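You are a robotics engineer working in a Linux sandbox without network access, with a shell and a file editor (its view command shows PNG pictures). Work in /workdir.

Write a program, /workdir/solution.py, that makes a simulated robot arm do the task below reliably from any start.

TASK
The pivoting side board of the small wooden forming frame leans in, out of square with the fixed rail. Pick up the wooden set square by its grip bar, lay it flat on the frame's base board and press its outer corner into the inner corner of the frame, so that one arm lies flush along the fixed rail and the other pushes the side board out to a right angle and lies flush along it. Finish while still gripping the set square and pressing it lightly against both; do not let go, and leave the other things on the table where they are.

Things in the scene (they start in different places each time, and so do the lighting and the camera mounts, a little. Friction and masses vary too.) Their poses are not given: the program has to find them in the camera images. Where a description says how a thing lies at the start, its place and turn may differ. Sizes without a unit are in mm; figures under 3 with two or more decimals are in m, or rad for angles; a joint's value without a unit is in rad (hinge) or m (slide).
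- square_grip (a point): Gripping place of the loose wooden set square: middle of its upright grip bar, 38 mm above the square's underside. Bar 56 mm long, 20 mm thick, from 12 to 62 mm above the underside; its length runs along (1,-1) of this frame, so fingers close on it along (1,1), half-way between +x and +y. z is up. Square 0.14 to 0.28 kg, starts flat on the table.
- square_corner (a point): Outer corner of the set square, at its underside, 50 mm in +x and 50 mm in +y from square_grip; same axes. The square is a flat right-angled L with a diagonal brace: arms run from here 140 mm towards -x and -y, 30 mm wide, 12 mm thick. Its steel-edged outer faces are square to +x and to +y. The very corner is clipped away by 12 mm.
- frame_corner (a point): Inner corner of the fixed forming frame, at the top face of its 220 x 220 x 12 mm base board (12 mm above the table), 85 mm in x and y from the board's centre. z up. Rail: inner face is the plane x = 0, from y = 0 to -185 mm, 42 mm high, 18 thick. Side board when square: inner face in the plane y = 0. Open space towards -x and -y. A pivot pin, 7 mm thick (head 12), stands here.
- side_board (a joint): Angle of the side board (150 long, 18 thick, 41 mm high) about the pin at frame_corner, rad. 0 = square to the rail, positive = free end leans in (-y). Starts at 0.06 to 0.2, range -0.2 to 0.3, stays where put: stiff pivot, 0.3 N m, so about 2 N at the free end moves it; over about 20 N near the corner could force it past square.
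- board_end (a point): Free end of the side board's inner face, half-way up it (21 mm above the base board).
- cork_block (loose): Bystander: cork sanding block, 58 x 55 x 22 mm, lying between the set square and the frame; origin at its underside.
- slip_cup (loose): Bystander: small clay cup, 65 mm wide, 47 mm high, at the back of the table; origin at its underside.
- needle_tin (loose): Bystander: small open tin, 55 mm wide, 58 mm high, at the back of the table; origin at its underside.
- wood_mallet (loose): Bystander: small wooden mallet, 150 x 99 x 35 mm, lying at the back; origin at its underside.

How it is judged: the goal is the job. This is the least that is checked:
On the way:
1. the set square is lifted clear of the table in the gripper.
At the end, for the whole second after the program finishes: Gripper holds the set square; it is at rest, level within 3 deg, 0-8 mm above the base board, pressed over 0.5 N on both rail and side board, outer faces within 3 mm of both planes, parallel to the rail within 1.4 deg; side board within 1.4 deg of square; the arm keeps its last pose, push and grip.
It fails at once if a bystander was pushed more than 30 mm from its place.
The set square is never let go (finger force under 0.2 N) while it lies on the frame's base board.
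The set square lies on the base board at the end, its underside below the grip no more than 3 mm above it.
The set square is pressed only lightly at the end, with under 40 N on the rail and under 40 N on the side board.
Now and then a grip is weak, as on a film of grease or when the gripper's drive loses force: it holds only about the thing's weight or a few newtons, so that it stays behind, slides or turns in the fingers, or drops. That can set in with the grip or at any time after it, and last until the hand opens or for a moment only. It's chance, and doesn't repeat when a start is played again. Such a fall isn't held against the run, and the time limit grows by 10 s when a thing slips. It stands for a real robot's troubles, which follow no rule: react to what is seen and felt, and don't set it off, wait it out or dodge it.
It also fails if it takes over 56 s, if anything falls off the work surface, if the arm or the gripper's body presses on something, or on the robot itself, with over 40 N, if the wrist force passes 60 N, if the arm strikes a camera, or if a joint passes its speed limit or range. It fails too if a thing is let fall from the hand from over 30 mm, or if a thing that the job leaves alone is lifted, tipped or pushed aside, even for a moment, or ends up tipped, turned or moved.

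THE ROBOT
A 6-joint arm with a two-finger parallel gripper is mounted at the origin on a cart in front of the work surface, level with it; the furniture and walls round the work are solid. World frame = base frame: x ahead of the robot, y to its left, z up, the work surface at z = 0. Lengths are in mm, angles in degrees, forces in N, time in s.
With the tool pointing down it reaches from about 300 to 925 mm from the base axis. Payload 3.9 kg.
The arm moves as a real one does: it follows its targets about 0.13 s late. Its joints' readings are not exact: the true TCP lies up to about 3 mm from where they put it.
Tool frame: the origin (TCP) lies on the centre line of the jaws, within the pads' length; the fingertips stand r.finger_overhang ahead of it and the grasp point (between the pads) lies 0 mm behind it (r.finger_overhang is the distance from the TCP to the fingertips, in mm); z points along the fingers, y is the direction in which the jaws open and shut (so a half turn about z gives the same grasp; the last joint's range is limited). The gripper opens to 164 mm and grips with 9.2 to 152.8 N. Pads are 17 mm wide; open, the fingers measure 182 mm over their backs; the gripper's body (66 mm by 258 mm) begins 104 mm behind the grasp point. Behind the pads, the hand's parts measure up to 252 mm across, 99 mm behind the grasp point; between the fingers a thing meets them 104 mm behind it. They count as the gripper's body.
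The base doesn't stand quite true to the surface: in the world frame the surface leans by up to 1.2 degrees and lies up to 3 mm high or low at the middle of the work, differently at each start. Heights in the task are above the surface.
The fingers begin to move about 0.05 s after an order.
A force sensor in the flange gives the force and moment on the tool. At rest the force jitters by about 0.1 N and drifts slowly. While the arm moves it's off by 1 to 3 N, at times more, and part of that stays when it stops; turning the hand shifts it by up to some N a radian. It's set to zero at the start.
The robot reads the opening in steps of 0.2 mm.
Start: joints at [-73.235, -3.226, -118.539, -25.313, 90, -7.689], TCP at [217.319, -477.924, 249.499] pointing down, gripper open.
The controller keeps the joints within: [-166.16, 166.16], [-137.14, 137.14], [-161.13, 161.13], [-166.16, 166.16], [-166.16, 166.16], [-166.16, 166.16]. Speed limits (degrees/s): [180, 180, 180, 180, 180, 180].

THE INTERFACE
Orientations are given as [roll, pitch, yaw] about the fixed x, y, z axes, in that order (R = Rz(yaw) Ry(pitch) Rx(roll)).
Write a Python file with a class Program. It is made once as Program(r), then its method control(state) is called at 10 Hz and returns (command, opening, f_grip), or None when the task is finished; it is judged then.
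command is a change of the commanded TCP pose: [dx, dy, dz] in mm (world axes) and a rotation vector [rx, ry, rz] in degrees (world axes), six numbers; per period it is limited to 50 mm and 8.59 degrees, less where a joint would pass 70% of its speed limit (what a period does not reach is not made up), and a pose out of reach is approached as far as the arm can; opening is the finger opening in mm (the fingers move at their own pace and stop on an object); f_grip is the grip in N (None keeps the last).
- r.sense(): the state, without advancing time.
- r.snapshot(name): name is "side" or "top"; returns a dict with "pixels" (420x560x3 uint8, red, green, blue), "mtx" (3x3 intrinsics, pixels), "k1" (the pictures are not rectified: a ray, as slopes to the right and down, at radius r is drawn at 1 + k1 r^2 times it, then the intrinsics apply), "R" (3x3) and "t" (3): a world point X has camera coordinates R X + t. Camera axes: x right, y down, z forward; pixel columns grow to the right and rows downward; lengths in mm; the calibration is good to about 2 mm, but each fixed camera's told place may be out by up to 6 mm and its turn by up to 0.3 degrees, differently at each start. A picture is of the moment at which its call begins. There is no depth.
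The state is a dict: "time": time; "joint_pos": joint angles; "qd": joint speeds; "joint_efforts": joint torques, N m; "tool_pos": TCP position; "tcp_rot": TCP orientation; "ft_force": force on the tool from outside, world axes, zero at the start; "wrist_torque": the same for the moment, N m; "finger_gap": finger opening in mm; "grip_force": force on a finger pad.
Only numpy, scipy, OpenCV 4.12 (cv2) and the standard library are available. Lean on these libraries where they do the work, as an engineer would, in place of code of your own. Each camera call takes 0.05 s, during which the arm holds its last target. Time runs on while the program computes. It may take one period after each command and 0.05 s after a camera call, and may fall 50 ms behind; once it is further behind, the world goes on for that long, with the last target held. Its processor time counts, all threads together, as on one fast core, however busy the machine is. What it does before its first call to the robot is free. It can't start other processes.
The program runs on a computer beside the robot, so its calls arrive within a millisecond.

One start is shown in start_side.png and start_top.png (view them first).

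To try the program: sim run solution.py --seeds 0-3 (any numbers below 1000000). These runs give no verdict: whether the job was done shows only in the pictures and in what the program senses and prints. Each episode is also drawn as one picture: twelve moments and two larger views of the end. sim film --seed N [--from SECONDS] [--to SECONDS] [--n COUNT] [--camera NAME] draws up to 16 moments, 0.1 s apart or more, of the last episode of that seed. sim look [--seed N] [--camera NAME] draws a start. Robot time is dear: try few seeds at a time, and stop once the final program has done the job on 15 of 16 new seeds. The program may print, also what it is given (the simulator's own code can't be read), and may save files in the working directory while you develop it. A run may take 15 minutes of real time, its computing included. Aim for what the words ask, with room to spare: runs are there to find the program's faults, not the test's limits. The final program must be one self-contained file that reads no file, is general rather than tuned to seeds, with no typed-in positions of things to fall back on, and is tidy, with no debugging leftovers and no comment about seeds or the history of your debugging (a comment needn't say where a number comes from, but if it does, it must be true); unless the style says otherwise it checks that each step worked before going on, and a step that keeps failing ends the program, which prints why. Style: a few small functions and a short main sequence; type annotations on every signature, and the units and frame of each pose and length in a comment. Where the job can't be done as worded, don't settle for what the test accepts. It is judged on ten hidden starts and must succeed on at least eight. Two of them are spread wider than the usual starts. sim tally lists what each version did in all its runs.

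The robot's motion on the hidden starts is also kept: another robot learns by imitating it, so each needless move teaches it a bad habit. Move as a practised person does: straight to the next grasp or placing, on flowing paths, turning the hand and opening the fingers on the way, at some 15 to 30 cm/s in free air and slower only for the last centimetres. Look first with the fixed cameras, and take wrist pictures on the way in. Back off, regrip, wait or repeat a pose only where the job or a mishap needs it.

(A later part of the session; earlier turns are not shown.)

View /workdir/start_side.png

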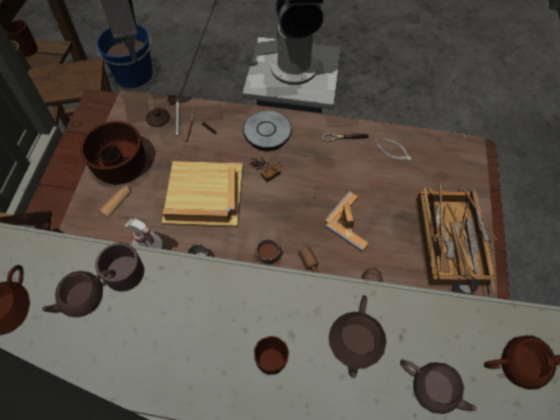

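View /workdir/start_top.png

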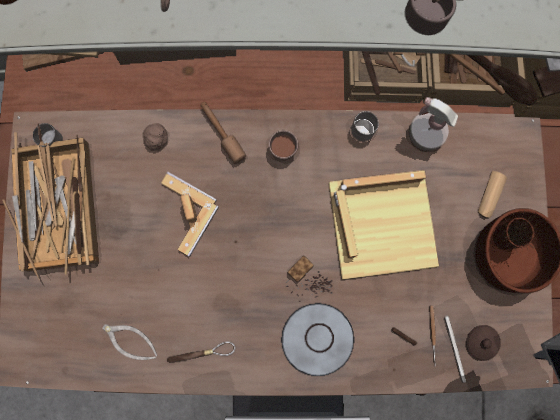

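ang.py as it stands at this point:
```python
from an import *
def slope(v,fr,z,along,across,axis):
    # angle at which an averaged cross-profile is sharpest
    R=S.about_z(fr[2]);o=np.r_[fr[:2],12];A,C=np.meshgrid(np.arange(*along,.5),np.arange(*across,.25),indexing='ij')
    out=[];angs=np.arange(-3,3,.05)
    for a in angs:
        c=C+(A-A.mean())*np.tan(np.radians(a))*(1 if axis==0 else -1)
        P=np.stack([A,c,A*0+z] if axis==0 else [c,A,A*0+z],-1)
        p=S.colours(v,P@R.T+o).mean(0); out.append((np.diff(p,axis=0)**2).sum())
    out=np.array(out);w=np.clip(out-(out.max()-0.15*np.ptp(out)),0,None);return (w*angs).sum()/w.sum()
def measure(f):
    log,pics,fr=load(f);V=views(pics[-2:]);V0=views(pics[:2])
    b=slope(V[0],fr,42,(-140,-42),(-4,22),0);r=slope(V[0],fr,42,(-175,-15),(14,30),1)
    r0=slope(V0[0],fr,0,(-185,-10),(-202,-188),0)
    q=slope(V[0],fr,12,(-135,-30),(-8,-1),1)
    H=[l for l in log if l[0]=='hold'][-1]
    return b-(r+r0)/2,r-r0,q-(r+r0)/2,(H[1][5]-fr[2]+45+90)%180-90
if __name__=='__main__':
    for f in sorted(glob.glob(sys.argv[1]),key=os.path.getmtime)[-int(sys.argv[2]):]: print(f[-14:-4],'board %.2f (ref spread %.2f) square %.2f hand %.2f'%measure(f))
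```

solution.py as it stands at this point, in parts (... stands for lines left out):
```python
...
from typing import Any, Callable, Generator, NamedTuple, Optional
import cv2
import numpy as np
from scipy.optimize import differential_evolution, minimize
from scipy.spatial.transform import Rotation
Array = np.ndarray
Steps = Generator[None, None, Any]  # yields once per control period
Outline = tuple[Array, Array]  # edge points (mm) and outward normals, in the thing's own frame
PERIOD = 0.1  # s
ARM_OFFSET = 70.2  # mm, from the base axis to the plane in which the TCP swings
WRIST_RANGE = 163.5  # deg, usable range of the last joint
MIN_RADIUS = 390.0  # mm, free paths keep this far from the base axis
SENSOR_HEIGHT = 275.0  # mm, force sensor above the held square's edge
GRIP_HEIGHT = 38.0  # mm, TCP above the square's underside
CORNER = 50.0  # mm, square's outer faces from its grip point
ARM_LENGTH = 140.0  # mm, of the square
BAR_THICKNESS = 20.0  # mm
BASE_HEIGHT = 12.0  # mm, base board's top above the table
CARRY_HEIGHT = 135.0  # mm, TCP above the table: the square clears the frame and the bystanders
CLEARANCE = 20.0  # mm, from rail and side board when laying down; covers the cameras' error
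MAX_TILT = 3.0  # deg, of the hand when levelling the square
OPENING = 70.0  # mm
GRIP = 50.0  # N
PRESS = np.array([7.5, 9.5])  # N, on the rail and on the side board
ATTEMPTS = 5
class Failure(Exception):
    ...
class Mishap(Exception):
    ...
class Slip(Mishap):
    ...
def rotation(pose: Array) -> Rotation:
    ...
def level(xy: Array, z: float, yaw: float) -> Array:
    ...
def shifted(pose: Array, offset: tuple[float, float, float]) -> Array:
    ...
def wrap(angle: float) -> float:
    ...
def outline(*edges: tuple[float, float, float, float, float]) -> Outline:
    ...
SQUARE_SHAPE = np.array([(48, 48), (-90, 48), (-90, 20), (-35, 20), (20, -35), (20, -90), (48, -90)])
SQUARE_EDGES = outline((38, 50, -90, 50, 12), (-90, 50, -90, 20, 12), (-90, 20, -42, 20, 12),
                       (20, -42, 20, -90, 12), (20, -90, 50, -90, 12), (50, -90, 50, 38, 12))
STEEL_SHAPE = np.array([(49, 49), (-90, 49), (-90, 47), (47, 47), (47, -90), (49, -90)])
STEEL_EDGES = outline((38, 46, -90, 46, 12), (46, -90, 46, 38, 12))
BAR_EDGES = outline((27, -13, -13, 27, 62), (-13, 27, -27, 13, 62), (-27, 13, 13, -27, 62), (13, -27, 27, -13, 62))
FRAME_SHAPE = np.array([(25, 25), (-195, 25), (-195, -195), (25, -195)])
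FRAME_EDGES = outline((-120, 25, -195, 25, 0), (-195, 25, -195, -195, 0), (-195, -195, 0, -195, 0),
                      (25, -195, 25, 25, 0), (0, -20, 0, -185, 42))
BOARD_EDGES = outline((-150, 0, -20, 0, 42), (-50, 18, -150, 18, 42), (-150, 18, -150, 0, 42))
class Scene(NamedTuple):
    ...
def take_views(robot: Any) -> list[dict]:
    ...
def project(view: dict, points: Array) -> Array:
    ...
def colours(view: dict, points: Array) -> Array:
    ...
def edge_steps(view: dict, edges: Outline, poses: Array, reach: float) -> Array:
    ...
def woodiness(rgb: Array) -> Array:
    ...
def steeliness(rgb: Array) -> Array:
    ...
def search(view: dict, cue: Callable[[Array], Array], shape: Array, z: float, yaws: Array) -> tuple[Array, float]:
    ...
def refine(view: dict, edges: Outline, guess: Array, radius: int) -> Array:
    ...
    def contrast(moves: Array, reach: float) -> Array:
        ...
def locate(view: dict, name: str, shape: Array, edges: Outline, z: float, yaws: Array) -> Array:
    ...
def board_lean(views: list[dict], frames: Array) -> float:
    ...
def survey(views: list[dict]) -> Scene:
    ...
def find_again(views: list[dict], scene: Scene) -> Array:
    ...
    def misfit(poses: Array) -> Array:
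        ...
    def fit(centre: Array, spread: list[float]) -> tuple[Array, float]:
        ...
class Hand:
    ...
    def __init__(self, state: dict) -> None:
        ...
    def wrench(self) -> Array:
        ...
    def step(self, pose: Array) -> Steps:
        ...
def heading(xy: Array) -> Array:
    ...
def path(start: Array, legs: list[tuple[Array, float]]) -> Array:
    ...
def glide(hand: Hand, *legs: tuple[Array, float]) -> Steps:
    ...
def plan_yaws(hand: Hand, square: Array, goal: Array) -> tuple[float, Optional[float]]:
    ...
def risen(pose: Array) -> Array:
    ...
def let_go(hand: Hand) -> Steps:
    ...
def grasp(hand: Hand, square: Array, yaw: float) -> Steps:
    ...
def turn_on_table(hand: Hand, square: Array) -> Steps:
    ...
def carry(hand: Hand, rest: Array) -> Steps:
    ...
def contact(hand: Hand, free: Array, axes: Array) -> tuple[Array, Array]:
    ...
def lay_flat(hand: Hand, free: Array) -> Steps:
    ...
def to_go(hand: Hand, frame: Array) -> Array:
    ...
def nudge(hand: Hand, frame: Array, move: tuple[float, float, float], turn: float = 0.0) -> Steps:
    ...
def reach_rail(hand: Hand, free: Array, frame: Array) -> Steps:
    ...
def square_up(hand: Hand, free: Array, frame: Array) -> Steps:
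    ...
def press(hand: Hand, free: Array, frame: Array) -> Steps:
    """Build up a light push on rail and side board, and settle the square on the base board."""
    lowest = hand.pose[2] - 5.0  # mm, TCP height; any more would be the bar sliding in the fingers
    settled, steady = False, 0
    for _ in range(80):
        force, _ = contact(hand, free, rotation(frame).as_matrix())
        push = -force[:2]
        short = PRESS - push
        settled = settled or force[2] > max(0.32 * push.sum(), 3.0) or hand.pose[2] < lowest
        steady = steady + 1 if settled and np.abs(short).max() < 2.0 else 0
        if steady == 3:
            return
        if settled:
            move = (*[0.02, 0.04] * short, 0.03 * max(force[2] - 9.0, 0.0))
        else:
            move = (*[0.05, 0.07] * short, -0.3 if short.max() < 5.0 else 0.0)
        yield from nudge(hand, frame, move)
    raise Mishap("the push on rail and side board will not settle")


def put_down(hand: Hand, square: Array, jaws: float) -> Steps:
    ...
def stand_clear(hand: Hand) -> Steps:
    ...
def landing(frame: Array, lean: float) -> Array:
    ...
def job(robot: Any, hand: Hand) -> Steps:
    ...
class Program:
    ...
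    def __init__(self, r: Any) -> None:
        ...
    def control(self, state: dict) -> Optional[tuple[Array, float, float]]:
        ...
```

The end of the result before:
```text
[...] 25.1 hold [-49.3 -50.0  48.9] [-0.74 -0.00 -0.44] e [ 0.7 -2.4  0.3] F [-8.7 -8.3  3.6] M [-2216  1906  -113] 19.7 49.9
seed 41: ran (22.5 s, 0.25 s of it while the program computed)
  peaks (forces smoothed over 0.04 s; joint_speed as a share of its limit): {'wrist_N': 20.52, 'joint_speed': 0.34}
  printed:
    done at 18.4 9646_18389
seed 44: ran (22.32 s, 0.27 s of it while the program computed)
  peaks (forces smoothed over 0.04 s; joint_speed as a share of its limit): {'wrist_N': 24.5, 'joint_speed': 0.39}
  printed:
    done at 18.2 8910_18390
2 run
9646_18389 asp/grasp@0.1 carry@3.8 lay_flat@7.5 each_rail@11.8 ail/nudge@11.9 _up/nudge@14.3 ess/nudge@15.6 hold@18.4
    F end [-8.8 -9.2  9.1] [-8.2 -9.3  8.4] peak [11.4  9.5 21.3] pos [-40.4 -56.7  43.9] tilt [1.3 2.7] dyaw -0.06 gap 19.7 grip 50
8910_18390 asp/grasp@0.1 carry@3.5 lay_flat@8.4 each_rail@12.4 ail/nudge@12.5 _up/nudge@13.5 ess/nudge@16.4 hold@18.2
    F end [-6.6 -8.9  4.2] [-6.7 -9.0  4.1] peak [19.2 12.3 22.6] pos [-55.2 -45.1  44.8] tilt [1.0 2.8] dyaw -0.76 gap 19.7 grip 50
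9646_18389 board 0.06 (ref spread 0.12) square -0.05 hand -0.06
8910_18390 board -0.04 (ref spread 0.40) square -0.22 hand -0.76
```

```bash
cd /workdir; sed -i 's/0.03 \* max(force\[2\] - 9.0, 0.0))/0.04 * max(force[2] - 7.0, 0.0))/; s/-0.3 if short.max() < 5.0/-0.22 if short.max() < 5.0/' solution.py; mv data/r_* old/; cat solution.py wrap.txt > dev.py; sim run dev.py --seeds 100-115 | grep -v -e drawn -e printed:; python3 an.py 16 | sed 's/ [a-z_]*\/nudge@[0-9.]* *_up/ up/'; python3 ang.py 'data/r_*' 16; python3 - <<'E'
import pickle,glob
for f in glob.glob('data/r_*'):
    log,_=pickle.load(open(f,'rb')); g=[l[2]['grip_force'] for l in log if l[0] not in('after',) and 'grasp' not in l[0]]
    q=[abs(l[2]['joint_pos'][5]) for l in log if l[0]!='after']
    print(f[7:11],'min grip %.0f'%min(g),'max q6 %.0f'%max(q),end=' | ')
E
```

View /workdir/pics/z.png

```text
seed 100: ran (17.7 s, 0.25 s of it while the program computed)
  peaks (forces smoothed over 0.04 s; joint_speed as a share of its limit): {'wrist_N': 16.17, 'joint_speed': 0.37}
    done at 13.6 0212_18435
seed 101: ran (18.7 s, 0.25 s of it while the program computed)
  peaks (forces smoothed over 0.04 s; joint_speed as a share of its limit): {'wrist_N': 13.95, 'joint_speed': 0.33}
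    done at 14.6 0075_18435
seed 102: ran (17.41 s, 0.26 s of it while the program computed)
  peaks (forces smoothed over 0.04 s; joint_speed as a share of its limit): {'wrist_N': 22.98, 'joint_speed': 0.39}
    done at 13.3 1760_18435
seed 103: ran (17.12 s, 0.27 s of it while the program computed)
  peaks (forces smoothed over 0.04 s; joint_speed as a share of its limit): {'wrist_N': 16.98, 'joint_speed': 0.31}
    done at 13.0 9961_18435
seed 104: ran (17.2 s, 0.25 s of it while the program computed)
  peaks (forces smoothed over 0.04 s; joint_speed as a share of its limit): {'wrist_N': 20.83, 'joint_speed': 0.35}
    done at 13.1 9479_18451
seed 105: ran (18.81 s, 0.26 s of it while the program computed)
  peaks (forces smoothed over 0.04 s; joint_speed as a share of its limit): {'wrist_N': 21.52, 'joint_speed': 0.38}
    Trying again: the square slipped out of the fingers.
    done at 14.7 5520_18453
seed 106: ran (20.4 s, 0.25 s of it while the program computed)
  peaks (forces smoothed over 0.04 s; joint_speed as a share of its limit): {'wrist_N': 19.0, 'joint_speed': 0.53}
    done at 16.3 7242_18455
seed 107: ran (18.61 s, 0.26 s of it while the program computed)
  peaks (forces smoothed over 0.04 s; joint_speed as a share of its limit): {'wrist_N': 22.54, 'joint_speed': 0.34}
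    done at 14.5 7077_18455
seed 108: ran (17.52 s, 0.28 s of it while the program computed)
  peaks (forces smoothed over 0.04 s; joint_speed as a share of its limit): {'wrist_N': 28.2, 'joint_speed': 0.37}
    done at 13.4 6789_18468
seed 109: ran (19.12 s, 0.28 s of it while the program computed)
  peaks (forces smoothed over 0.04 s; joint_speed as a share of its limit): {'wrist_N': 16.01, 'joint_speed': 0.46}
    done at 15.0 6445_18472
seed 110: ran (19.29 s, 0.24 s of it while the program computed)
  peaks (forces smoothed over 0.04 s; joint_speed as a share of its limit): {'wrist_N': 14.03, 'joint_speed': 0.35}
    done at 15.2 0198_18475
seed 111: ran (17.82 s, 0.27 s of it while the program computed)
  peaks (forces smoothed over 0.04 s; joint_speed as a share of its limit): {'wrist_N': 21.81, 'joint_speed': 0.37}
    done at 13.7 9374_18483
seed 112: ran (17.69 s, 0.24 s of it while the program computed)
  peaks (forces smoothed over 0.04 s; joint_speed as a share of its limit): {'wrist_N': 17.91, 'joint_speed': 0.35}
    done at 13.6 4550_18486
seed 113: ran (20.22 s, 0.27 s of it while the program computed)
  peaks (forces smoothed over 0.04 s; joint_speed as a share of its limit): {'wrist_N': 24.2, 'joint_speed': 0.42}
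    done at 16.1 5791_18491
seed 114: ran (20.12 s, 0.27 s of it while the program computed)
  peaks (forces smoothed over 0.04 s; joint_speed as a share of its limit): {'wrist_N': 14.96, 'joint_speed': 0.37}
    done at 16.0 5257_18495
seed 115: ran (21.02 s, 0.27 s of it while the program computed)
  peaks (forces smoothed over 0.04 s; joint_speed as a share of its limit): {'wrist_N': 15.66, 'joint_speed': 0.27}
    Trying again: the square slipped out of the fingers.
    done at 16.9 9104_18500
16 run
1760_18435 grasp@0.1 carry@3.5 each_rail@7.3 up/nudge@8.6 ess/nudge@10.8 hold@13.3
    F end [-7.4 -9.2  2.8] [-7.6 -9.6  3.0] peak [13.6 15.3 11.9] pos [-55.2 -53.5  56.6] tilt [0.0 0.0] dyaw -0.31 gap 19.7 grip 50
9961_18435 grasp@0.1 carry@4.6 lay_flat@8.7 each_rail@8.8 up/nudge@10.6 ess/nudge@11.4 hold@13.0
    F end [-8.8 -9.1  5.9] [-8.2 -9.4  5.8] peak [14.2  9.6 14.6] pos [-51.6 -61.9  52.0] tilt [ 0.2 -0.1] dyaw -0.34 gap 19.7 grip 50
0075_18435 grasp@0.1 carry@4.7 lay_flat@8.8 each_rail@9.0 up/nudge@10.4 ess/nudge@12.7 hold@14.6
    F end [-8.8 -9.2  6.5] [-8.5 -9.2  6.6] peak [10.6  9.7  7.2] pos [-52.1 -48.0  55.6] tilt [ 0.2 -0.3] dyaw -0.14 gap 19.7 grip 50
0212_18435 grasp@0.1 carry@3.6 each_rail@8.2 up/nudge@10.3 ess/nudge@12.4 hold@13.6
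    F end [ -8.0 -10.5   6.1] [ -7.4 -10.5   5.9] peak [ 9.1 14.3 17.0] pos [-43.5 -45.5  51.0] tilt [0.0 0.0] dyaw -0.50 gap 19.7 grip 50
9479_18451 grasp@0.1 carry@3.6 each_rail@7.6 up/nudge@9.5 ess/nudge@12.3 hold@13.1
    F end [ -8.1 -10.2   6.4] [-7.2 -9.7  6.1] peak [10.7 14.9 20.0] pos [-48.1 -42.6  55.5] tilt [0.0 0.0] dyaw -0.39 gap 19.7 grip 50
7077_18455 grasp@0.1 carry@3.4 lay_flat@8.4 each_rail@8.5 up/nudge@10.0 ess/nudge@12.6 hold@14.5
    F end [-6.4 -8.2  1.5] [-6.7 -8.1  1.3] peak [17.4 12.2 18.9] pos [-50.1 -43.3  48.1] tilt [-0.1  0.1] dyaw -0.27 gap 19.7 grip 50
7242_18455 grasp@0.1 carry@4.4 lay_flat@9.8 each_rail@10.8 up/nudge@12.5 ess/nudge@14.6 hold@16.3
    F end [-7.1 -9.6  2.7] [-7.1 -9.7  2.9] peak [15.3  9.9 13.5] pos [-48.0 -46.9  49.6] tilt [ 1.5 -1.2] dyaw 0.16 gap 19.7 grip 50
5520_18453 grasp@0.1 carry@3.6 grasp@4.2 carry@5.9 each_rail@10.2 up/nudge@11.8 ess/nudge@13.2 hold@14.7
    F end [-6.5 -7.9 -0.4] [-6.7 -7.9 -0.5] peak [15.4 13.5 17.9] pos [-53.2 -60.2  50.6] tilt [0.0 0.0] dyaw 0.07 gap 19.7 grip 50
6789_18468 grasp@0.1 carry@3.6 each_rail@8.1 up/nudge@9.6 ess/nudge@11.7 hold@13.4
    F end [-6.0 -8.0  0.7] [-6.1 -7.9  0.8] peak [23.7 12.4 18.0] pos [-50.7 -43.7  57.8] tilt [0.0 0.0] dyaw -0.08 gap 19.7 grip 50
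6445_18472 grasp@0.1 carry@4.6 lay_flat@8.2 each_rail@8.8 up/nudge@10.9 ess/nudge@12.9 hold@15.0
    F end [ -8.3 -10.4   7.7] [ -8.0 -10.3   7.8] peak [11.6 10.7 11.7] pos [-44.4 -41.6  58.3] tilt [-1.1  0.1] dyaw -0.20 gap 19.7 grip 50
0198_18475 grasp@0.1 carry@4.3 lay_flat@8.6 each_rail@9.2 up/nudge@11.2 ess/nudge@13.6 hold@15.2
    F end [-8.2 -9.8  5.0] [-7.9 -9.9  4.7] peak [10.7 10.4  6.7] pos [-42.7 -46.5  50.8] tilt [ 0.6 -0.8] dyaw 0.03 gap 19.7 grip 50
9374_18483 grasp@0.1 carry@3.6 lay_flat@7.6 each_rail@7.9 up/nudge@9.9 ess/nudge@11.9 hold@13.7
    F end [-7.2 -8.4  1.6] [-6.9 -8.9  1.8] peak [16.5 10.7 16.7] pos [-44.6 -46.9  48.4] tilt [-0.4  0.4] dyaw -0.44 gap 19.7 grip 50
4550_18486 grasp@0.1 carry@3.4 lay_flat@8.6 each_rail@9.0 up/nudge@10.7 ess/nudge@12.5 hold@13.6
    F end [-7.4 -9.4  5.8] [-7.2 -9.2  5.5] peak [10.9 13.7  8.9] pos [-48.5 -54.8  47.1] tilt [-0.6 -0.4] dyaw -0.29 gap 19.7 grip 50
5791_18491 grasp@0.1 carry@4.0 lay_flat@9.1 each_rail@10.0 up/nudge@11.2 ess/nudge@13.9 hold@16.1
    F end [-7.1 -9.1  2.8] [-7.1 -9.7  3.1] peak [15.7 15.0 15.4] pos [-58.1 -49.9  54.0] tilt [1.0 0.4] dyaw -0.19 gap 19.7 grip 50
5257_18495 grasp@0.1 carry@4.9 lay_flat@9.9 each_rail@10.0 up/nudge@12.7 ess/nudge@14.2 hold@16.0
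    F end [-8.8 -9.8  6.7] [ -8.5 -10.1   6.6] peak [10.9 10.2 16.0] pos [-35.7 -49.4  56.7] tilt [0.0 0.2] dyaw -0.28 gap 19.7 grip 50
9104_18500 grasp@0.1 carry@4.5 grasp@5.1 carry@6.8 each_rail@10.8 up/nudge@12.7 ess/nudge@14.8 hold@16.9
    F end [-8.7 -9.4  6.2] [-8.3 -9.5  6.0] peak [11.5  9.7 15.3] pos [-45.9 -48.3  52.2] tilt [0.0 0.0] dyaw -0.15 gap 19.7 grip 50
1760_18435 board -0.04 (ref spread 0.03) square 1.04 hand -0.31
9961_18435 board -0.19 (ref spread 0.29) square -0.52 hand -0.34
0075_18435 board -0.05 (ref spread 0.08) square -0.73 hand -0.14
0212_18435 board -0.54 (ref spread 0.10) square -0.16 hand -0.50
9479_18451 board -0.62 (ref spread 0.16) square -0.55 hand -0.39
7077_18455 board -0.21 (ref spread 0.28) square 0.05 hand -0.27
7242_18455 board 0.38 (ref spread -0.07) square -0.34 hand 0.16
5520_18453 board -0.77 (ref spread -0.03) square -0.89 hand 0.07
6789_18468 board 0.10 (ref spread -0.21) square -1.50 hand -0.08
6445_18472 board -0.12 (ref spread 0.32) square 0.21 hand -0.20
0198_18475 board 0.46 (ref spread 0.38) square 1.53 hand 0.03
9374_18483 board -0.30 (ref spread 0.28) square 0.12 hand -0.44
4550_18486 board 0.10 (ref spread -0.17) square 0.06 hand -0.29
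5791_18491 board -0.65 (ref spread 0.24) square -1.54 hand -0.19
5257_18495 board -0.07 (ref spread 0.22) square -0.42 hand -0.28
9104_18500 board 0.06 (ref spread -0.09) square 0.31 hand -0.15
7077 min grip 50 max q6 136 | 0212 min grip 50 max q6 90 | 0075 min grip 50 max q6 80 | 6445 min grip 50 max q6 141 | 6789 min grip 50 max q6 126 | 0198 min grip 50 max q6 72 | 9374 min grip 50 max q6 99 | 1760 min grip 50 max q6 94 | 7242 min grip 50 max q6 160 | 5520 min grip 15 max q6 60 | 4550 min grip 50 max q6 104 | 9961 min grip 50 max q6 18 | 9479 min grip 50 max q6 73 | 5791 min grip 50 max q6 130 | 5257 min grip 27 max q6 163 | 9104 min grip 10 max q6 16 |
```

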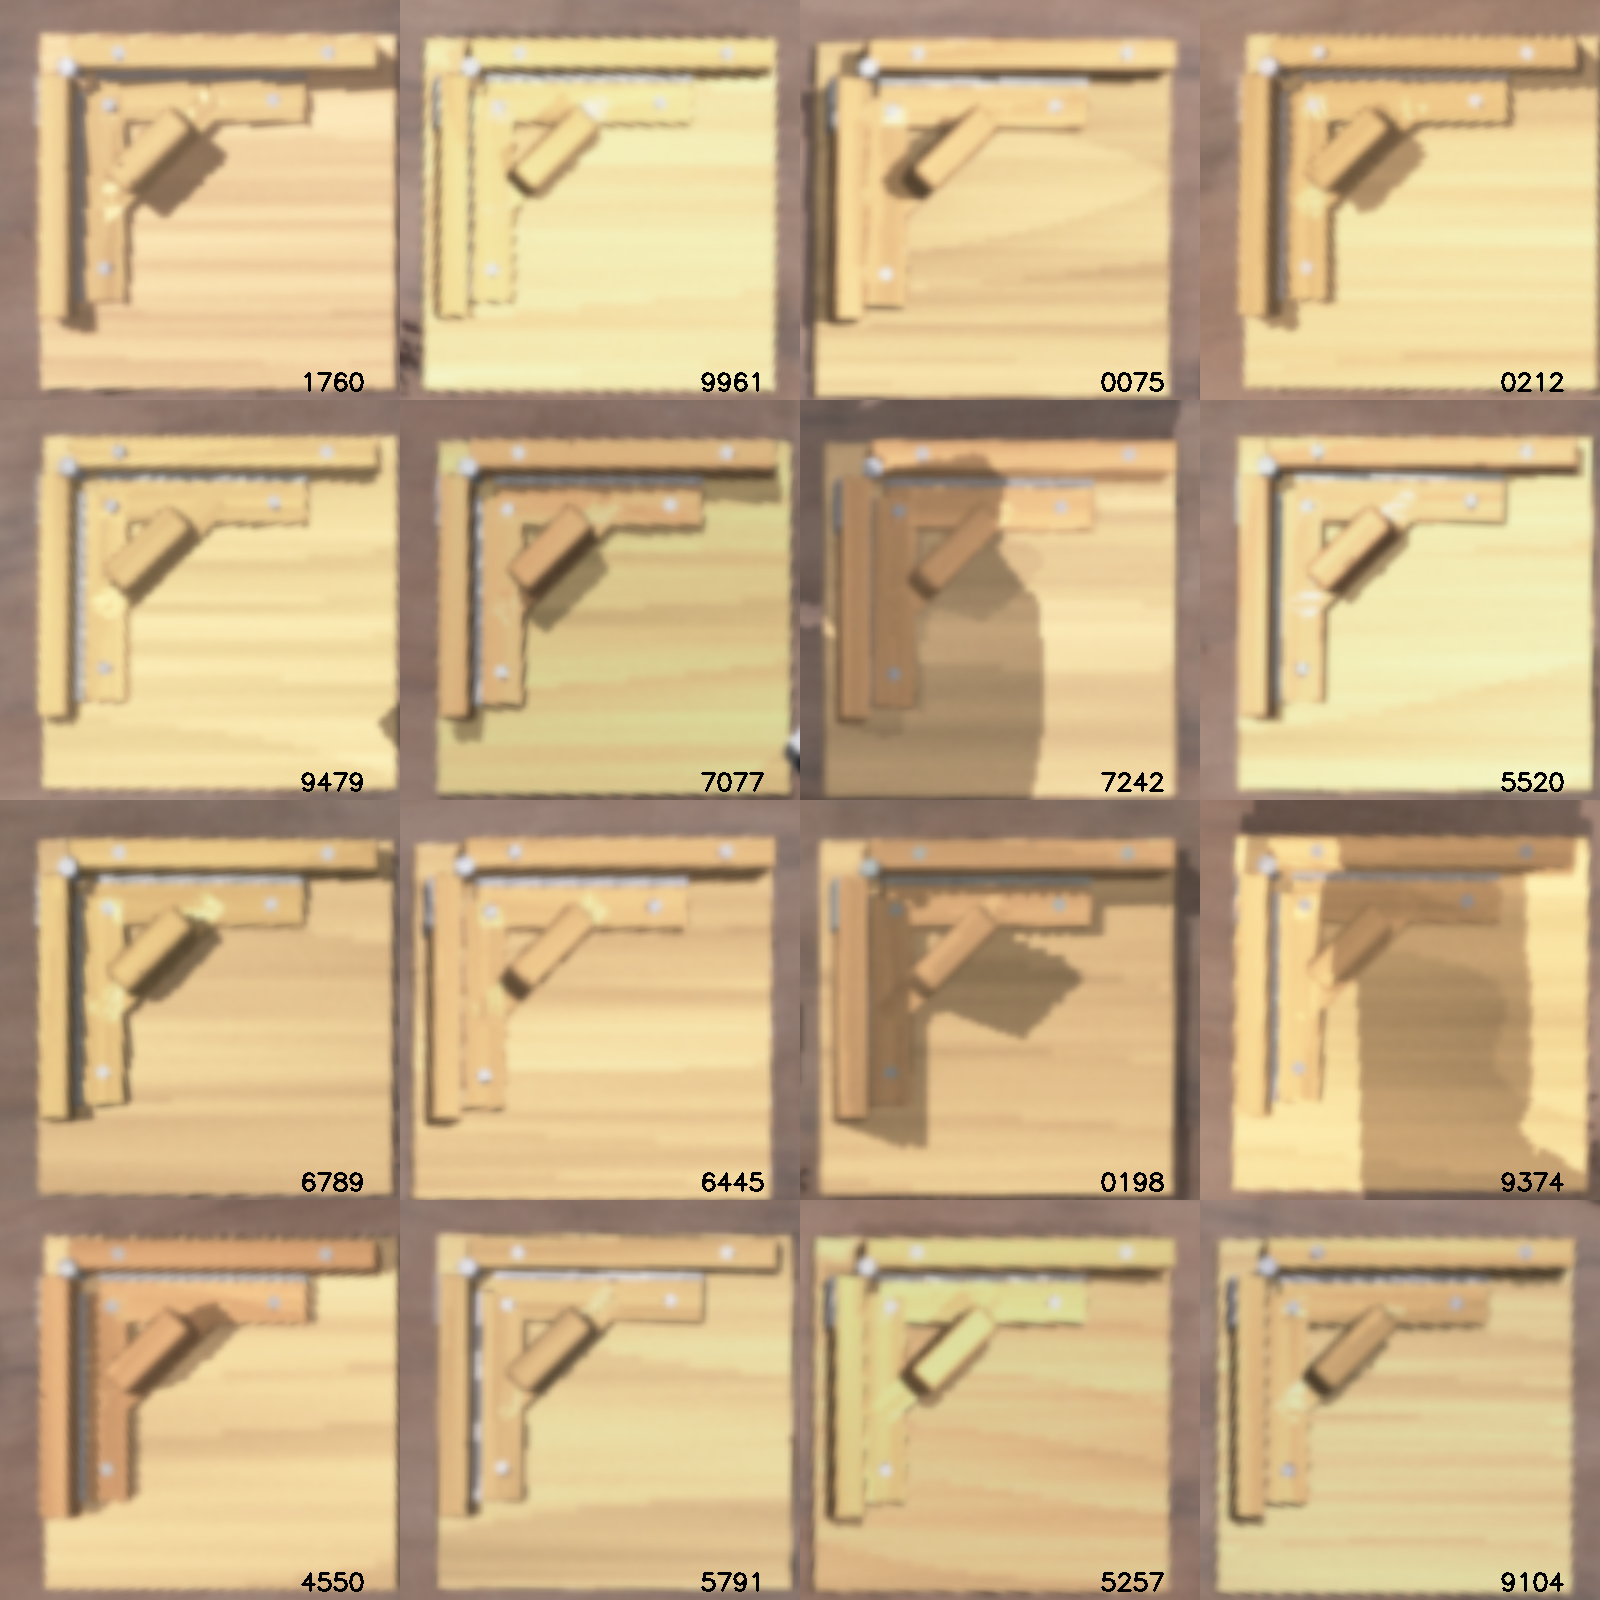

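```bash
cd /workdir; for k in "9479 11.9 13.1" "5520 12.8 14.8" "6789 12.3 13.5" "5791 13.5 16.1"; do python3 an.py t $k | cut -c1-140; echo; done; cat > ang2.py <<'E'
from ang import *
ims=[]
for f in sorted(glob.glob('data/r_*'),key=os.path.getmtime):
    log,pics,fr=load(f);V=views(pics[-2:]);V0=views(pics[:2])
    ref=(slope(V[0],fr,42,(-175,-15),(14,30),1)+slope(V0[0],fr,0,(-185,-10),(-202,-188),0))/2
    v=dict(V[0]);L=np.log(v['smooth']+10);v['smooth']=np.dstack([L[...,2]-L[...,0]]*3)
    print(f[7:11],'steel along rail %.2f, along board %.2f'%(slope(v,fr,12,(-135,-18),(-9,-2),1)-ref,slope(v,fr,12,(-135,-18),(-9,-2),0)-ref))
    a,b=[rect(x[0],10,380,880,-450,450,2.3).astype(int) for x in (V0,V)]
    ims.append(np.clip(np.abs(a-b)*3,0,255).astype(np.uint8))
cv2.imwrite('pics/z.png',np.vstack([np.hstack(ims[i:i+4]) for i in range(0,16,4)])[...,::-1])
E
python3 ang2.py
```

View /workdir/pics/z.png

```text
11.9 square_up/nudge [-47.4 -40.5  57.0] [0.00 0.00 -0.45] e [-0.7 -2.8 -0.6] F [-4.6 -2.7 -1.4] M [-864 1286 -116] 19.7 50.0
12.0 square_up/nudge [-47.5 -39.6  57.0] [0.00 0.00 -0.42] e [-0.6 -3.3 -0.7] F [-6.7 -6.2  0.5] M [-1768  1778  -107] 19.7 50.0
12.1 square_up/nudge [-47.6 -38.7  57.1] [0.00 0.00 -0.39] e [-0.5 -4.0 -1.1] F [-7.6 -9.2  1.2] M [-2555  1999  -120] 19.7 50.0
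12.2 square_up/nudge [-47.6 -39.3  57.1] [0.00 0.00 -0.39] e [-0.5 -3.2 -1.2] F [ -7.7 -12.1   2.1] M [-3324  2192  -159] 19.7 50.0
12.3 press/nudge [-47.6 -39.6  56.8] [0.00 0.00 -0.39] e [-0.5 -2.9 -1.2] F [ -8.3 -13.8   3.8] M [-3808  2512  -208] 19.7 50.0
12.4 press/nudge [-47.6 -39.9  56.6] [0.00 0.00 -0.39] e [-0.4 -2.5 -0.8] F [ -8.1 -13.7   3.9] M [-3766  2483  -195] 19.7 50.0
12.5 press/nudge [-47.7 -40.3  56.4] [0.00 0.00 -0.39] e [-0.4 -2.2 -0.7] F [ -8.3 -13.9   3.5] M [-3780  2487  -215] 19.7 50.0
12.6 press/nudge [-47.8 -40.6  56.2] [0.00 0.00 -0.39] e [-0.3 -1.8 -0.5] F [-10.5 -15.0   5.8] M [-4108  3011  -223] 19.7 50.0
12.7 press/nudge [-48.0 -41.0  56.0] [0.00 0.00 -0.39] e [-0.1 -1.5 -0.3] F [-11.0 -14.2   6.0] M [-3926  3142  -227] 19.7 50.0
12.8 press/nudge [-48.1 -41.1  55.7] [0.00 0.00 -0.39] e [-0.0 -1.4 -0.1] F [ -9.7 -11.6   5.0] M [-3275  2882  -238] 19.7 50.0
12.9 press/nudge [-48.1 -41.2  55.7] [0.00 0.00 -0.39] e [-0.0 -1.4 -0.2] F [ -8.7 -10.9   4.8] M [-3039  2650  -245] 19.7 50.0
13.0 press/nudge [-48.1 -41.2  55.8] [0.00 0.00 -0.39] e [ 0.0 -1.4 -0.2] F [ -8.8 -10.7   5.7] M [-2963  2649  -237] 19.7 50.0
13.1 hold [-48.1 -41.2  55.8] [0.00 0.00 -0.39] e [ 0.0 -1.4 -0.2] F [ -8.5 -10.3   4.9] M [-2839  2515  -271] 19.7 50.0

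12.8 square_up/nudge [-52.5 -58.6  52.4] [0.00 0.00 0.05] e [-0.7 -2.8 -0.2] F [-5.3 -3.5 -2.6] M [-851 1196 -160] 19.7 50.0
12.9 square_up/nudge [-52.5 -57.7  52.4] [0.00 0.00 0.05] e [-0.8 -2.8 -0.3] F [-5.5 -3.9 -3.0] M [-880 1205 -163] 19.7 50.0
13.0 square_up/nudge [-52.6 -56.8  52.4] [0.00 0.00 0.07] e [-0.6 -3.6 -0.4] F [-7.2 -7.7 -0.6] M [-2015  1684  -154] 19.7 50.0
13.1 square_up/nudge [-52.6 -57.4  52.4] [0.00 0.00 0.07] e [-0.6 -2.9 -0.5] F [ -8.1 -10.5   0.4] M [-2755  1919  -140] 19.7 50.0
13.2 press/nudge [-52.6 -57.5  52.2] [0.00 0.00 0.07] e [-0.7 -2.6 -0.3] F [ -8.3 -11.1   0.6] M [-3099  1962  -138] 19.7 50.0
13.3 press/nudge [-52.6 -57.7  51.9] [0.00 0.00 0.07] e [-0.7 -2.5 -0.1] F [ -8.3 -11.2   0.7] M [-3079  1958  -144] 19.7 50.0
13.4 press/nudge [-52.4 -57.7  51.7] [0.00 0.00 0.07] e [-0.9 -2.5 -0.1] F [ -5.8 -10.1  -0.4] M [-2757  1092  -140] 19.7 50.0
13.5 press/nudge [-52.3 -57.8  51.5] [0.00 0.00 0.07] e [-1.0 -2.4 -0.1] F [ -6.2 -10.7   0.2] M [-2834  1302  -149] 19.7 50.0
13.6 press/nudge [-52.1 -57.9  51.3] [0.00 0.00 0.07] e [-1.2 -2.3 -0.1] F [ -6.2 -10.5   0.2] M [-2851  1320  -141] 19.7 50.0
13.7 press/nudge [-52.0 -58.0  51.1] [0.00 0.00 0.07] e [-1.3 -2.2 -0.1] F [ -6.2 -10.9   0.5] M [-2856  1370  -139] 19.7 50.0
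13.8 press/nudge [-51.9 -58.1  50.8] [0.00 0.00 0.07] e [-1.3 -2.1 -0.2] F [ -6.9 -10.6   0.3] M [-2931  1541  -142] 19.7 50.0
13.9 press/nudge [-52.0 -58.2  50.9] [0.00 0.00 0.07] e [-1.3 -2.0 -0.4] F [-11.7 -12.6   5.9] M [-3319  2741  -166] 19.7 50.0
14.0 press/nudge [-52.1 -58.4  51.1] [0.00 0.00 0.07] e [-1.1 -1.9 -0.7] F [-16.2 -13.3   9.6] M [-3402  3786  -176] 19.7 50.0
14.1 press/nudge [-52.3 -58.5  51.3] [0.00 0.00 0.07] e [-1.0 -1.8 -0.9] F [-16.1 -12.1   9.4] M [-3178  3889  -200] 19.7 50.0
14.2 press/nudge [-52.4 -58.6  51.4] [0.00 0.00 0.07] e [-0.8 -1.7 -1.1] F [-16.5 -11.7   9.6] M [-3017  3992  -194] 19.7 50.0
14.3 press/nudge [-52.6 -58.7  51.6] [0.00 0.00 0.07] e [-0.6 -1.6 -1.3] F [-16.8 -11.6   9.7] M [-2977  4038  -211] 19.7 50.0
14.4 press/nudge [-52.7 -58.7  51.6] [0.00 0.00 0.07] e [-0.5 -1.6 -1.2] F [-13.2 -10.1   2.9] M [-2672  3179  -197] 19.7 50.0
14.5 press/nudge [-52.7 -58.7  51.6] [0.00 0.00 0.07] e [-0.5 -1.6 -1.1] F [-9.4 -8.7 -0.6] M [-2362  2223  -190] 19.7 50.0
14.6 press/nudge [-52.7 -58.7  51.6] [0.00 0.00 0.07] e [-0.5 -1.6 -1.1] F [-8.3 -8.3 -2.4] M [-2255  1858  -196] 19.7 50.0
14.7 hold [-52.7 -58.7  51.6] [0.00 0.00 0.07] e [-0.6 -1.6 -1.1] F [-7.9 -7.7 -2.3] M [-2235  1797  -191] 19.7 50.0

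12.3 press/nudge [-50.1 -41.7  57.7] [0.00 0.00 179.92] e [-0.5 -2.1  0.9] F [ -6.5 -12.1   0.9] M [-2397  1895  -153] 19.7 49.8
12.4 press/nudge [-50.1 -41.7  57.5] [0.00 0.00 179.92] e [-0.5 -2.1  0.9] F [ -7.1 -13.2   1.2] M [-2509  1975  -148] 19.7 49.8
12.5 press/nudge [-50.1 -41.7  57.3] [0.00 0.00 179.92] e [-0.6 -2.1  0.8] F [ -6.9 -13.7   1.4] M [-2680  2016  -146] 19.7 49.8
12.6 press/nudge [-50.2 -41.7  57.1] [0.00 0.00 179.92] e [-0.4 -2.0  0.8] F [ -9.7 -14.2   3.7] M [-2857  2710  -160] 19.7 49.7
12.7 press/nudge [-50.3 -41.8  57.2] [0.00 0.00 179.92] e [-0.3 -2.0  0.5] F [-14.5 -15.6   8.2] M [-3173  3902  -177] 19.7 49.7
12.8 press/nudge [-50.5 -41.9  57.4] [0.00 0.00 179.92] e [-0.1 -1.8  0.3] F [-16.9 -16.6   9.7] M [-3370  4596  -193] 19.7 49.7
12.9 press/nudge [-50.7 -42.0  57.6] [0.00 0.00 179.92] e [ 0.1 -1.7  0.2] F [-17.2 -16.0   9.7] M [-3369  4618  -193] 19.7 49.7
13.0 press/nudge [-50.9 -42.1  57.8] [0.00 0.00 179.92] e [ 0.3 -1.6 -0.0] F [-17.0 -16.6   9.9] M [-3369  4612  -192] 19.7 49.7
13.1 press/nudge [-51.0 -42.1  57.8] [0.00 0.00 179.92] e [ 0.4 -1.6 -0.0] F [-11.7 -14.8   5.2] M [-2937  3198  -186] 19.7 49.7
13.2 press/nudge [-51.0 -42.1  57.8] [0.00 0.00 179.92] e [ 0.3 -1.7  0.0] F [ -7.3 -12.7   0.5] M [-2466  2108  -173] 19.7 49.7
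13.3 press/nudge [-51.0 -42.0  57.8] [0.00 0.00 179.92] e [ 0.3 -1.7  0.0] F [ -6.0 -12.2  -0.9] M [-2317  1785  -152] 19.7 49.7
13.4 hold [-51.0 -42.0  57.8] [0.00 0.00 179.92] e [ 0.3 -1.7  0.1] F [ -6.1 -12.2  -1.2] M [-2308  1757  -161] 19.7 49.7

13.5 square_up/nudge [-57.4 -47.6  54.6] [1.02 0.45 179.79] e [-0.7 -3.4 -0.3] F [-6.9 -9.9 -1.5] M [-891 1258 -267] 19.7 50.0
13.6 square_up/nudge [-57.4 -46.7  54.6] [1.02 0.45 179.79] e [-0.6 -3.5 -0.3] F [ -7.5 -11.5  -0.5] M [-1526  1445  -276] 19.7 50.0
13.7 square_up/nudge [-57.5 -45.8  54.6] [1.02 0.45 179.81] e [-0.6 -4.3 -0.4] F [ -8.2 -13.9  -0.2] M [-2151  1580  -252] 19.7 50.0
13.8 square_up/nudge [-57.5 -46.4  54.6] [1.02 0.45 179.81] e [-0.6 -3.5 -0.5] F [ -8.9 -16.3   1.1] M [-2869  1788  -249] 19.7 50.0
13.9 press/nudge [-57.5 -46.6  54.4] [1.02 0.45 179.81] e [-0.6 -3.2 -0.3] F [ -9.7 -18.0   2.2] M [-3261  2036  -266] 19.7 50.0
14.0 press/nudge [-57.5 -46.8  54.2] [1.02 0.45 179.81] e [-0.6 -3.1 -0.1] F [ -9.9 -18.1   2.4] M [-3232  2042  -267] 19.7 50.0
14.1 press/nudge [-57.5 -47.0  54.0] [1.02 0.45 179.81] e [-0.7 -2.9  0.0] F [ -9.6 -18.1   4.9] M [-3255  1972  -261] 19.7 50.0
14.2 press/nudge [-57.5 -47.2  54.1] [1.02 0.45 179.81] e [-0.6 -2.7 -0.2] F [-14.2 -19.9   9.1] M [-3551  3176  -245] 19.7 50.0
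14.3 press/nudge [-57.7 -47.4  54.4] [1.02 0.45 179.81] e [-0.4 -2.5 -0.5] F [-18.1 -20.8  12.2] M [-3751  4135  -245] 19.7 50.0
14.4 press/nudge [-57.9 -47.6  54.6] [1.02 0.45 179.81] e [-0.2 -2.4 -0.7] F [-18.2 -19.4  11.9] M [-3304  4162  -271] 19.7 50.0
14.5 press/nudge [-58.0 -47.7  54.8] [1.02 0.45 179.81] e [-0.0 -2.3 -0.9] F [-17.4 -18.2  10.7] M [-3035  3965  -283] 19.7 50.0
14.6 press/nudge [-58.0 -47.7  54.8] [1.02 0.45 179.81] e [-0.0 -2.2 -0.8] F [-11.6 -16.0   2.9] M [-2586  2468  -323] 19.7 50.0
14.7 press/nudge [-58.0 -47.7  54.8] [1.02 0.45 179.81] e [-0.1 -2.2 -0.8] F [ -8.1 -14.9  -1.3] M [-2367  1677  -326] 19.7 50.0
14.8 press/nudge [-57.9 -47.7  54.8] [1.02 0.45 179.81] e [-0.2 -2.3 -0.7] F [ -7.2 -14.2  -2.2] M [-2308  1484  -317] 19.7 50.0
14.9 press/nudge [-57.9 -47.6  54.8] [1.02 0.45 179.81] e [-0.2 -2.3 -0.7] F [ -7.4 -14.5  -2.2] M [-2294  1491  -314] 19.7 50.0
15.0 press/nudge [-57.8 -47.6  54.8] [1.02 0.45 179.81] e [-0.3 -2.3 -0.7] F [ -6.8 -14.2  -2.5] M [-2275  1370  -321] 19.7 50.0
15.1 press/nudge [-57.8 -47.5  54.8] [1.02 0.45 179.81] e [-0.3 -2.4 -0.7] F [ -6.6 -14.1  -1.8] M [-2258  1352  -315] 19.7 50.0
15.2 press/nudge [-57.7 -47.5  54.8] [1.02 0.45 179.81] e [-0.4 -2.4 -0.7] F [ -6.5 -14.2  -1.9] M [-2229  1238  -321] 19.7 50.0
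15.3 press/nudge [-57.6 -47.4  54.8] [1.02 0.45 179.81] e [-0.5 -2.5 -0.7] F [ -6.4 -14.0  -2.1] M [-2216  1180  -313] 19.7 50.0
15.4 press/nudge [-57.5 -47.4  54.8] [1.02 0.45 179.81] e [-0.6 -2.5 -0.7] F [ -6.3 -14.0  -2.2] M [-2200  1093  -320] 19.7 50.0
15.5 press/nudge [-57.4 -47.3  54.8] [1.02 0.45 179.81] e [-0.7 -2.6 -0.8] F [ -5.7 -13.9  -2.4] M [-2210  1036  -332] 19.7 50.0
15.6 press/nudge [-57.4 -47.3  54.8] [1.02 0.45 179.81] e [-0.7 -2.7 -0.7] F [ -5.7 -13.8  -1.7] M [-2190   958  -323] 19.7 50.0
15.7 press/nudge [-57.3 -47.2  54.8] [1.02 0.45 179.81] e [-0.8 -2.7 -0.7] F [ -6.1 -14.1  -1.4] M [-2221  1084  -320] 19.7 50.0
15.8 press/nudge [-57.2 -47.2  54.8] [1.02 0.45 179.81] e [-0.9 -2.7 -0.8] F [ -7.3 -14.3  -0.0] M [-2335  1410  -320] 19.7 50.0
15.9 press/nudge [-57.2 -47.2  54.8] [1.02 0.45 179.81] e [-0.9 -2.7 -0.7] F [ -8.3 -14.8   0.5] M [-2411  1684  -313] 19.7 50.0
16.0 press/nudge [-57.2 -47.1  54.8] [1.02 0.45 179.81] e [-0.9 -2.8 -0.7] F [ -9.1 -15.1   1.5] M [-2476  1866  -301] 19.7 50.0

1760 steel along rail -0.05, along board -0.17
9961 steel along rail 0.18, along board -0.36
0075 steel along rail 0.06, along board -0.75
0212 steel along rail -0.16, along board -0.46
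9479 steel along rail -0.52, along board -0.59
7077 steel along rail 0.20, along board -0.16
7242 steel along rail -0.15, along board 0.50
5520 steel along rail 0.18, along board -0.70
6789 steel along rail -0.03, along board 0.13
6445 steel along rail 0.05, along board 0.03
0198 steel along rail 0.24, along board 0.44
9374 steel along rail -0.02, along board -0.29
4550 steel along rail 0.07, along board 0.03
5791 steel along rail -0.39, along board -0.15
5257 steel along rail 0.16, along board -2.37
9104 steel along rail 0.03, along board -0.05
```

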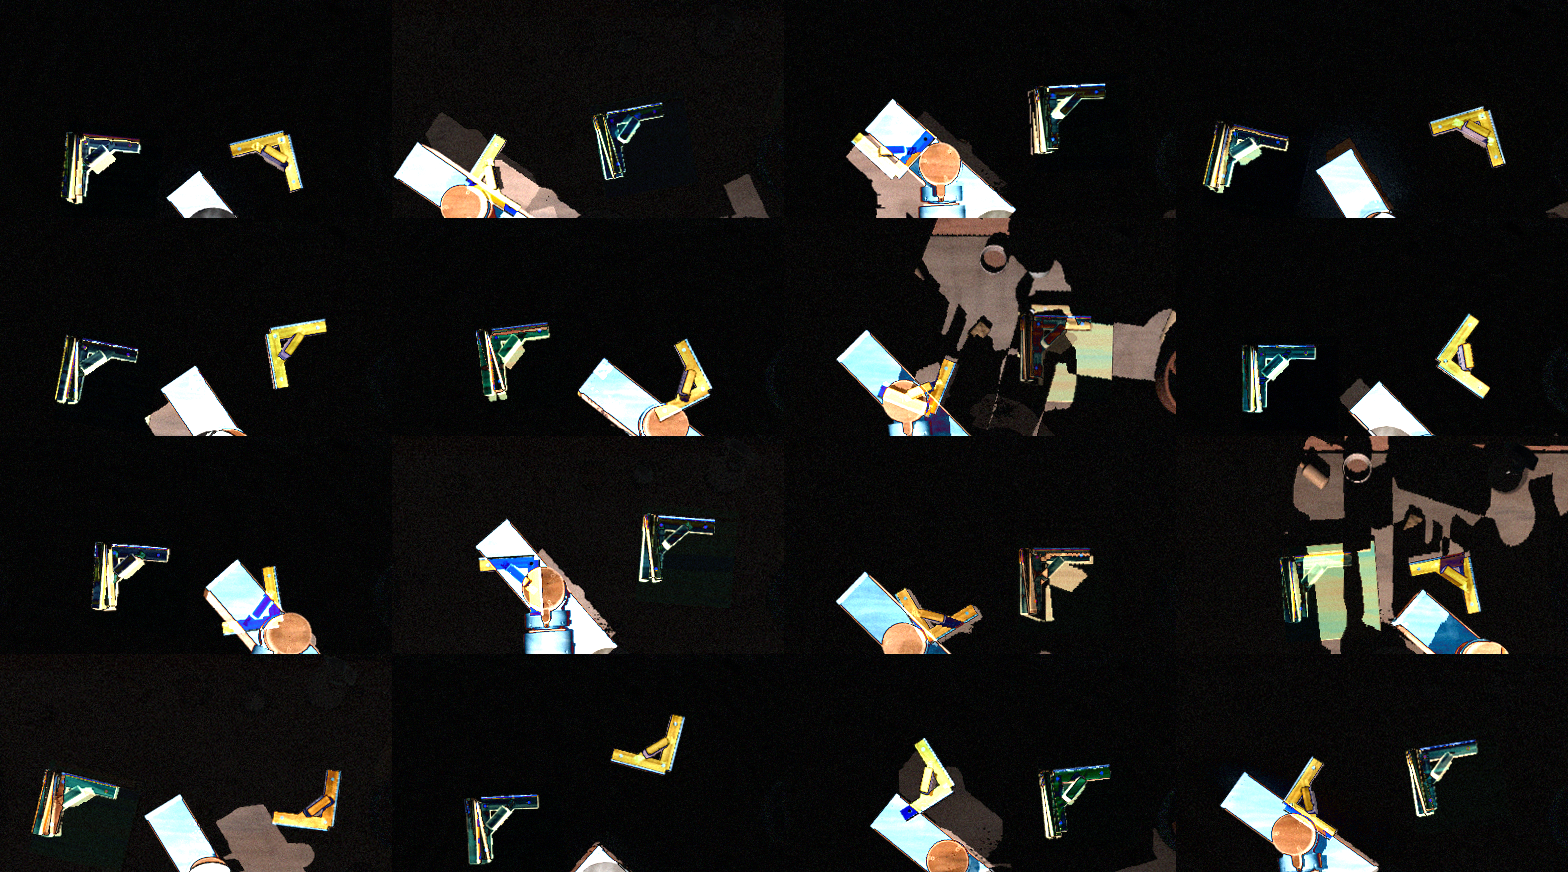

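```bash
cd /workdir; head -c $(wc -c < solution.py) dev.py | cmp - solution.py && echo same-code; sim run solution.py --seeds 200-201; grep -n "print(\|open(" solution.py; mkdir -p dev; mv $(ls | grep -v -e '^solution.py$' -e '^start_' -e '^pics$' -e '^dev$') dev/; ls
```

```text
same-code
seed 200: ran (14.71 s, 0.21 s of it while the program computed)
  peaks (forces smoothed over 0.04 s; joint_speed as a share of its limit): {'wrist_N': 23.47, 'joint_speed': 0.57}
seed 201: ran (13.0 s, 0.2 s of it while the program computed)
  peaks (forces smoothed over 0.04 s; joint_speed as a share of its limit): {'wrist_N': 17.52, 'joint_speed': 0.46}
seed 200 drawn, picture: /workdir/pics/film_82_200.png
seed 201 drawn, picture: /workdir/pics/film_82_201.png
2 run
344:        print("The grip is weak: gripping again.")
484:        print(f"While putting it down, {mishap}.")
525:            print(f"Trying again: {mishap}.")
552:            print(f"Stopped: {failure}.")
dev
pics
solution.py
start_side.png
start_top.png
```

View /workdir/pics/film_82_200.png

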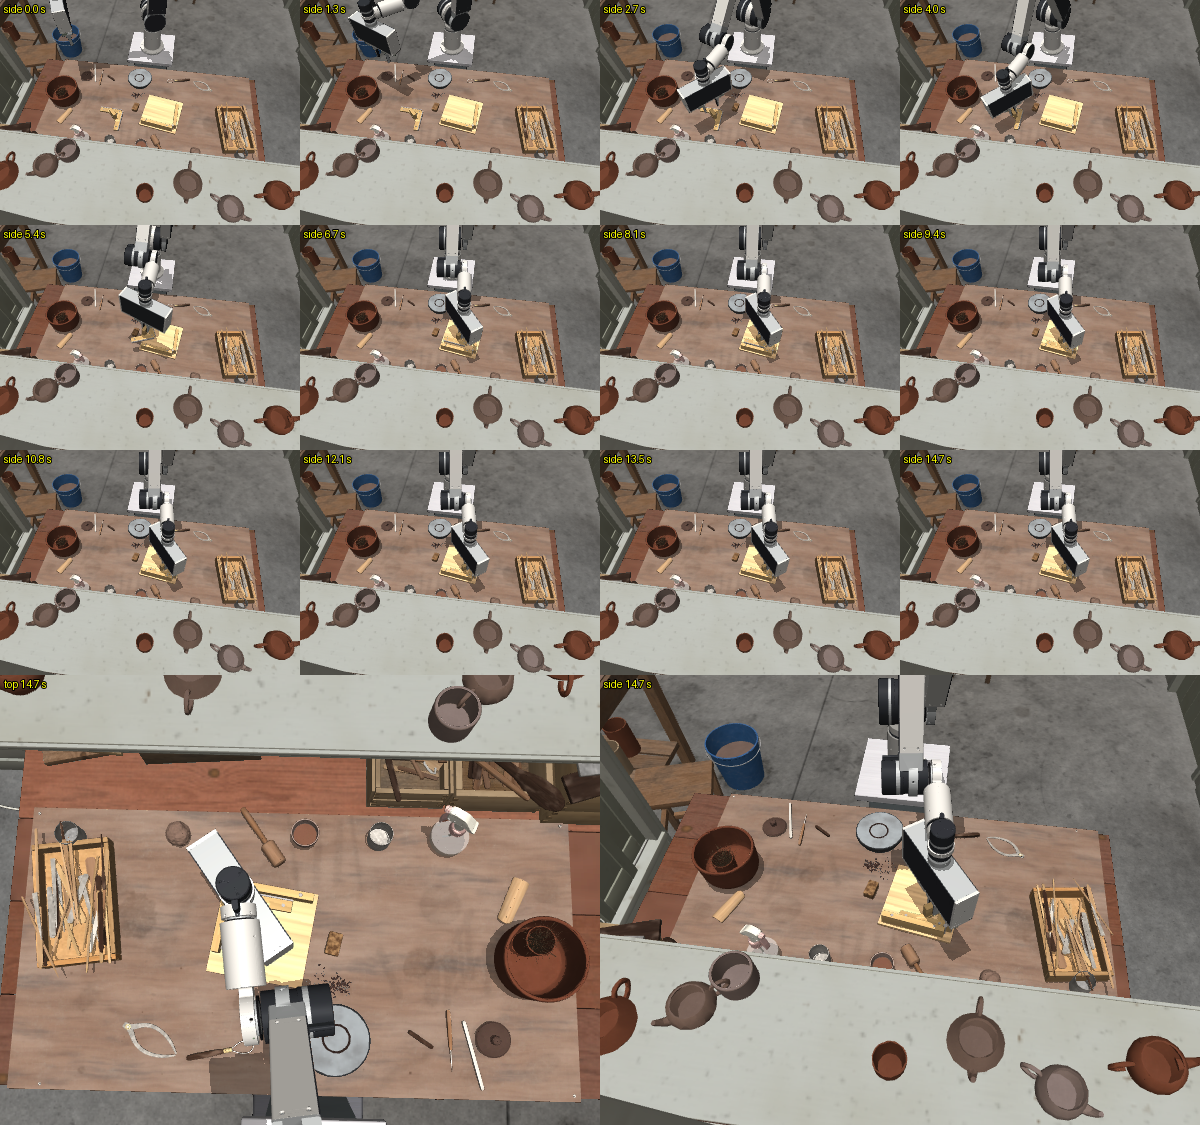

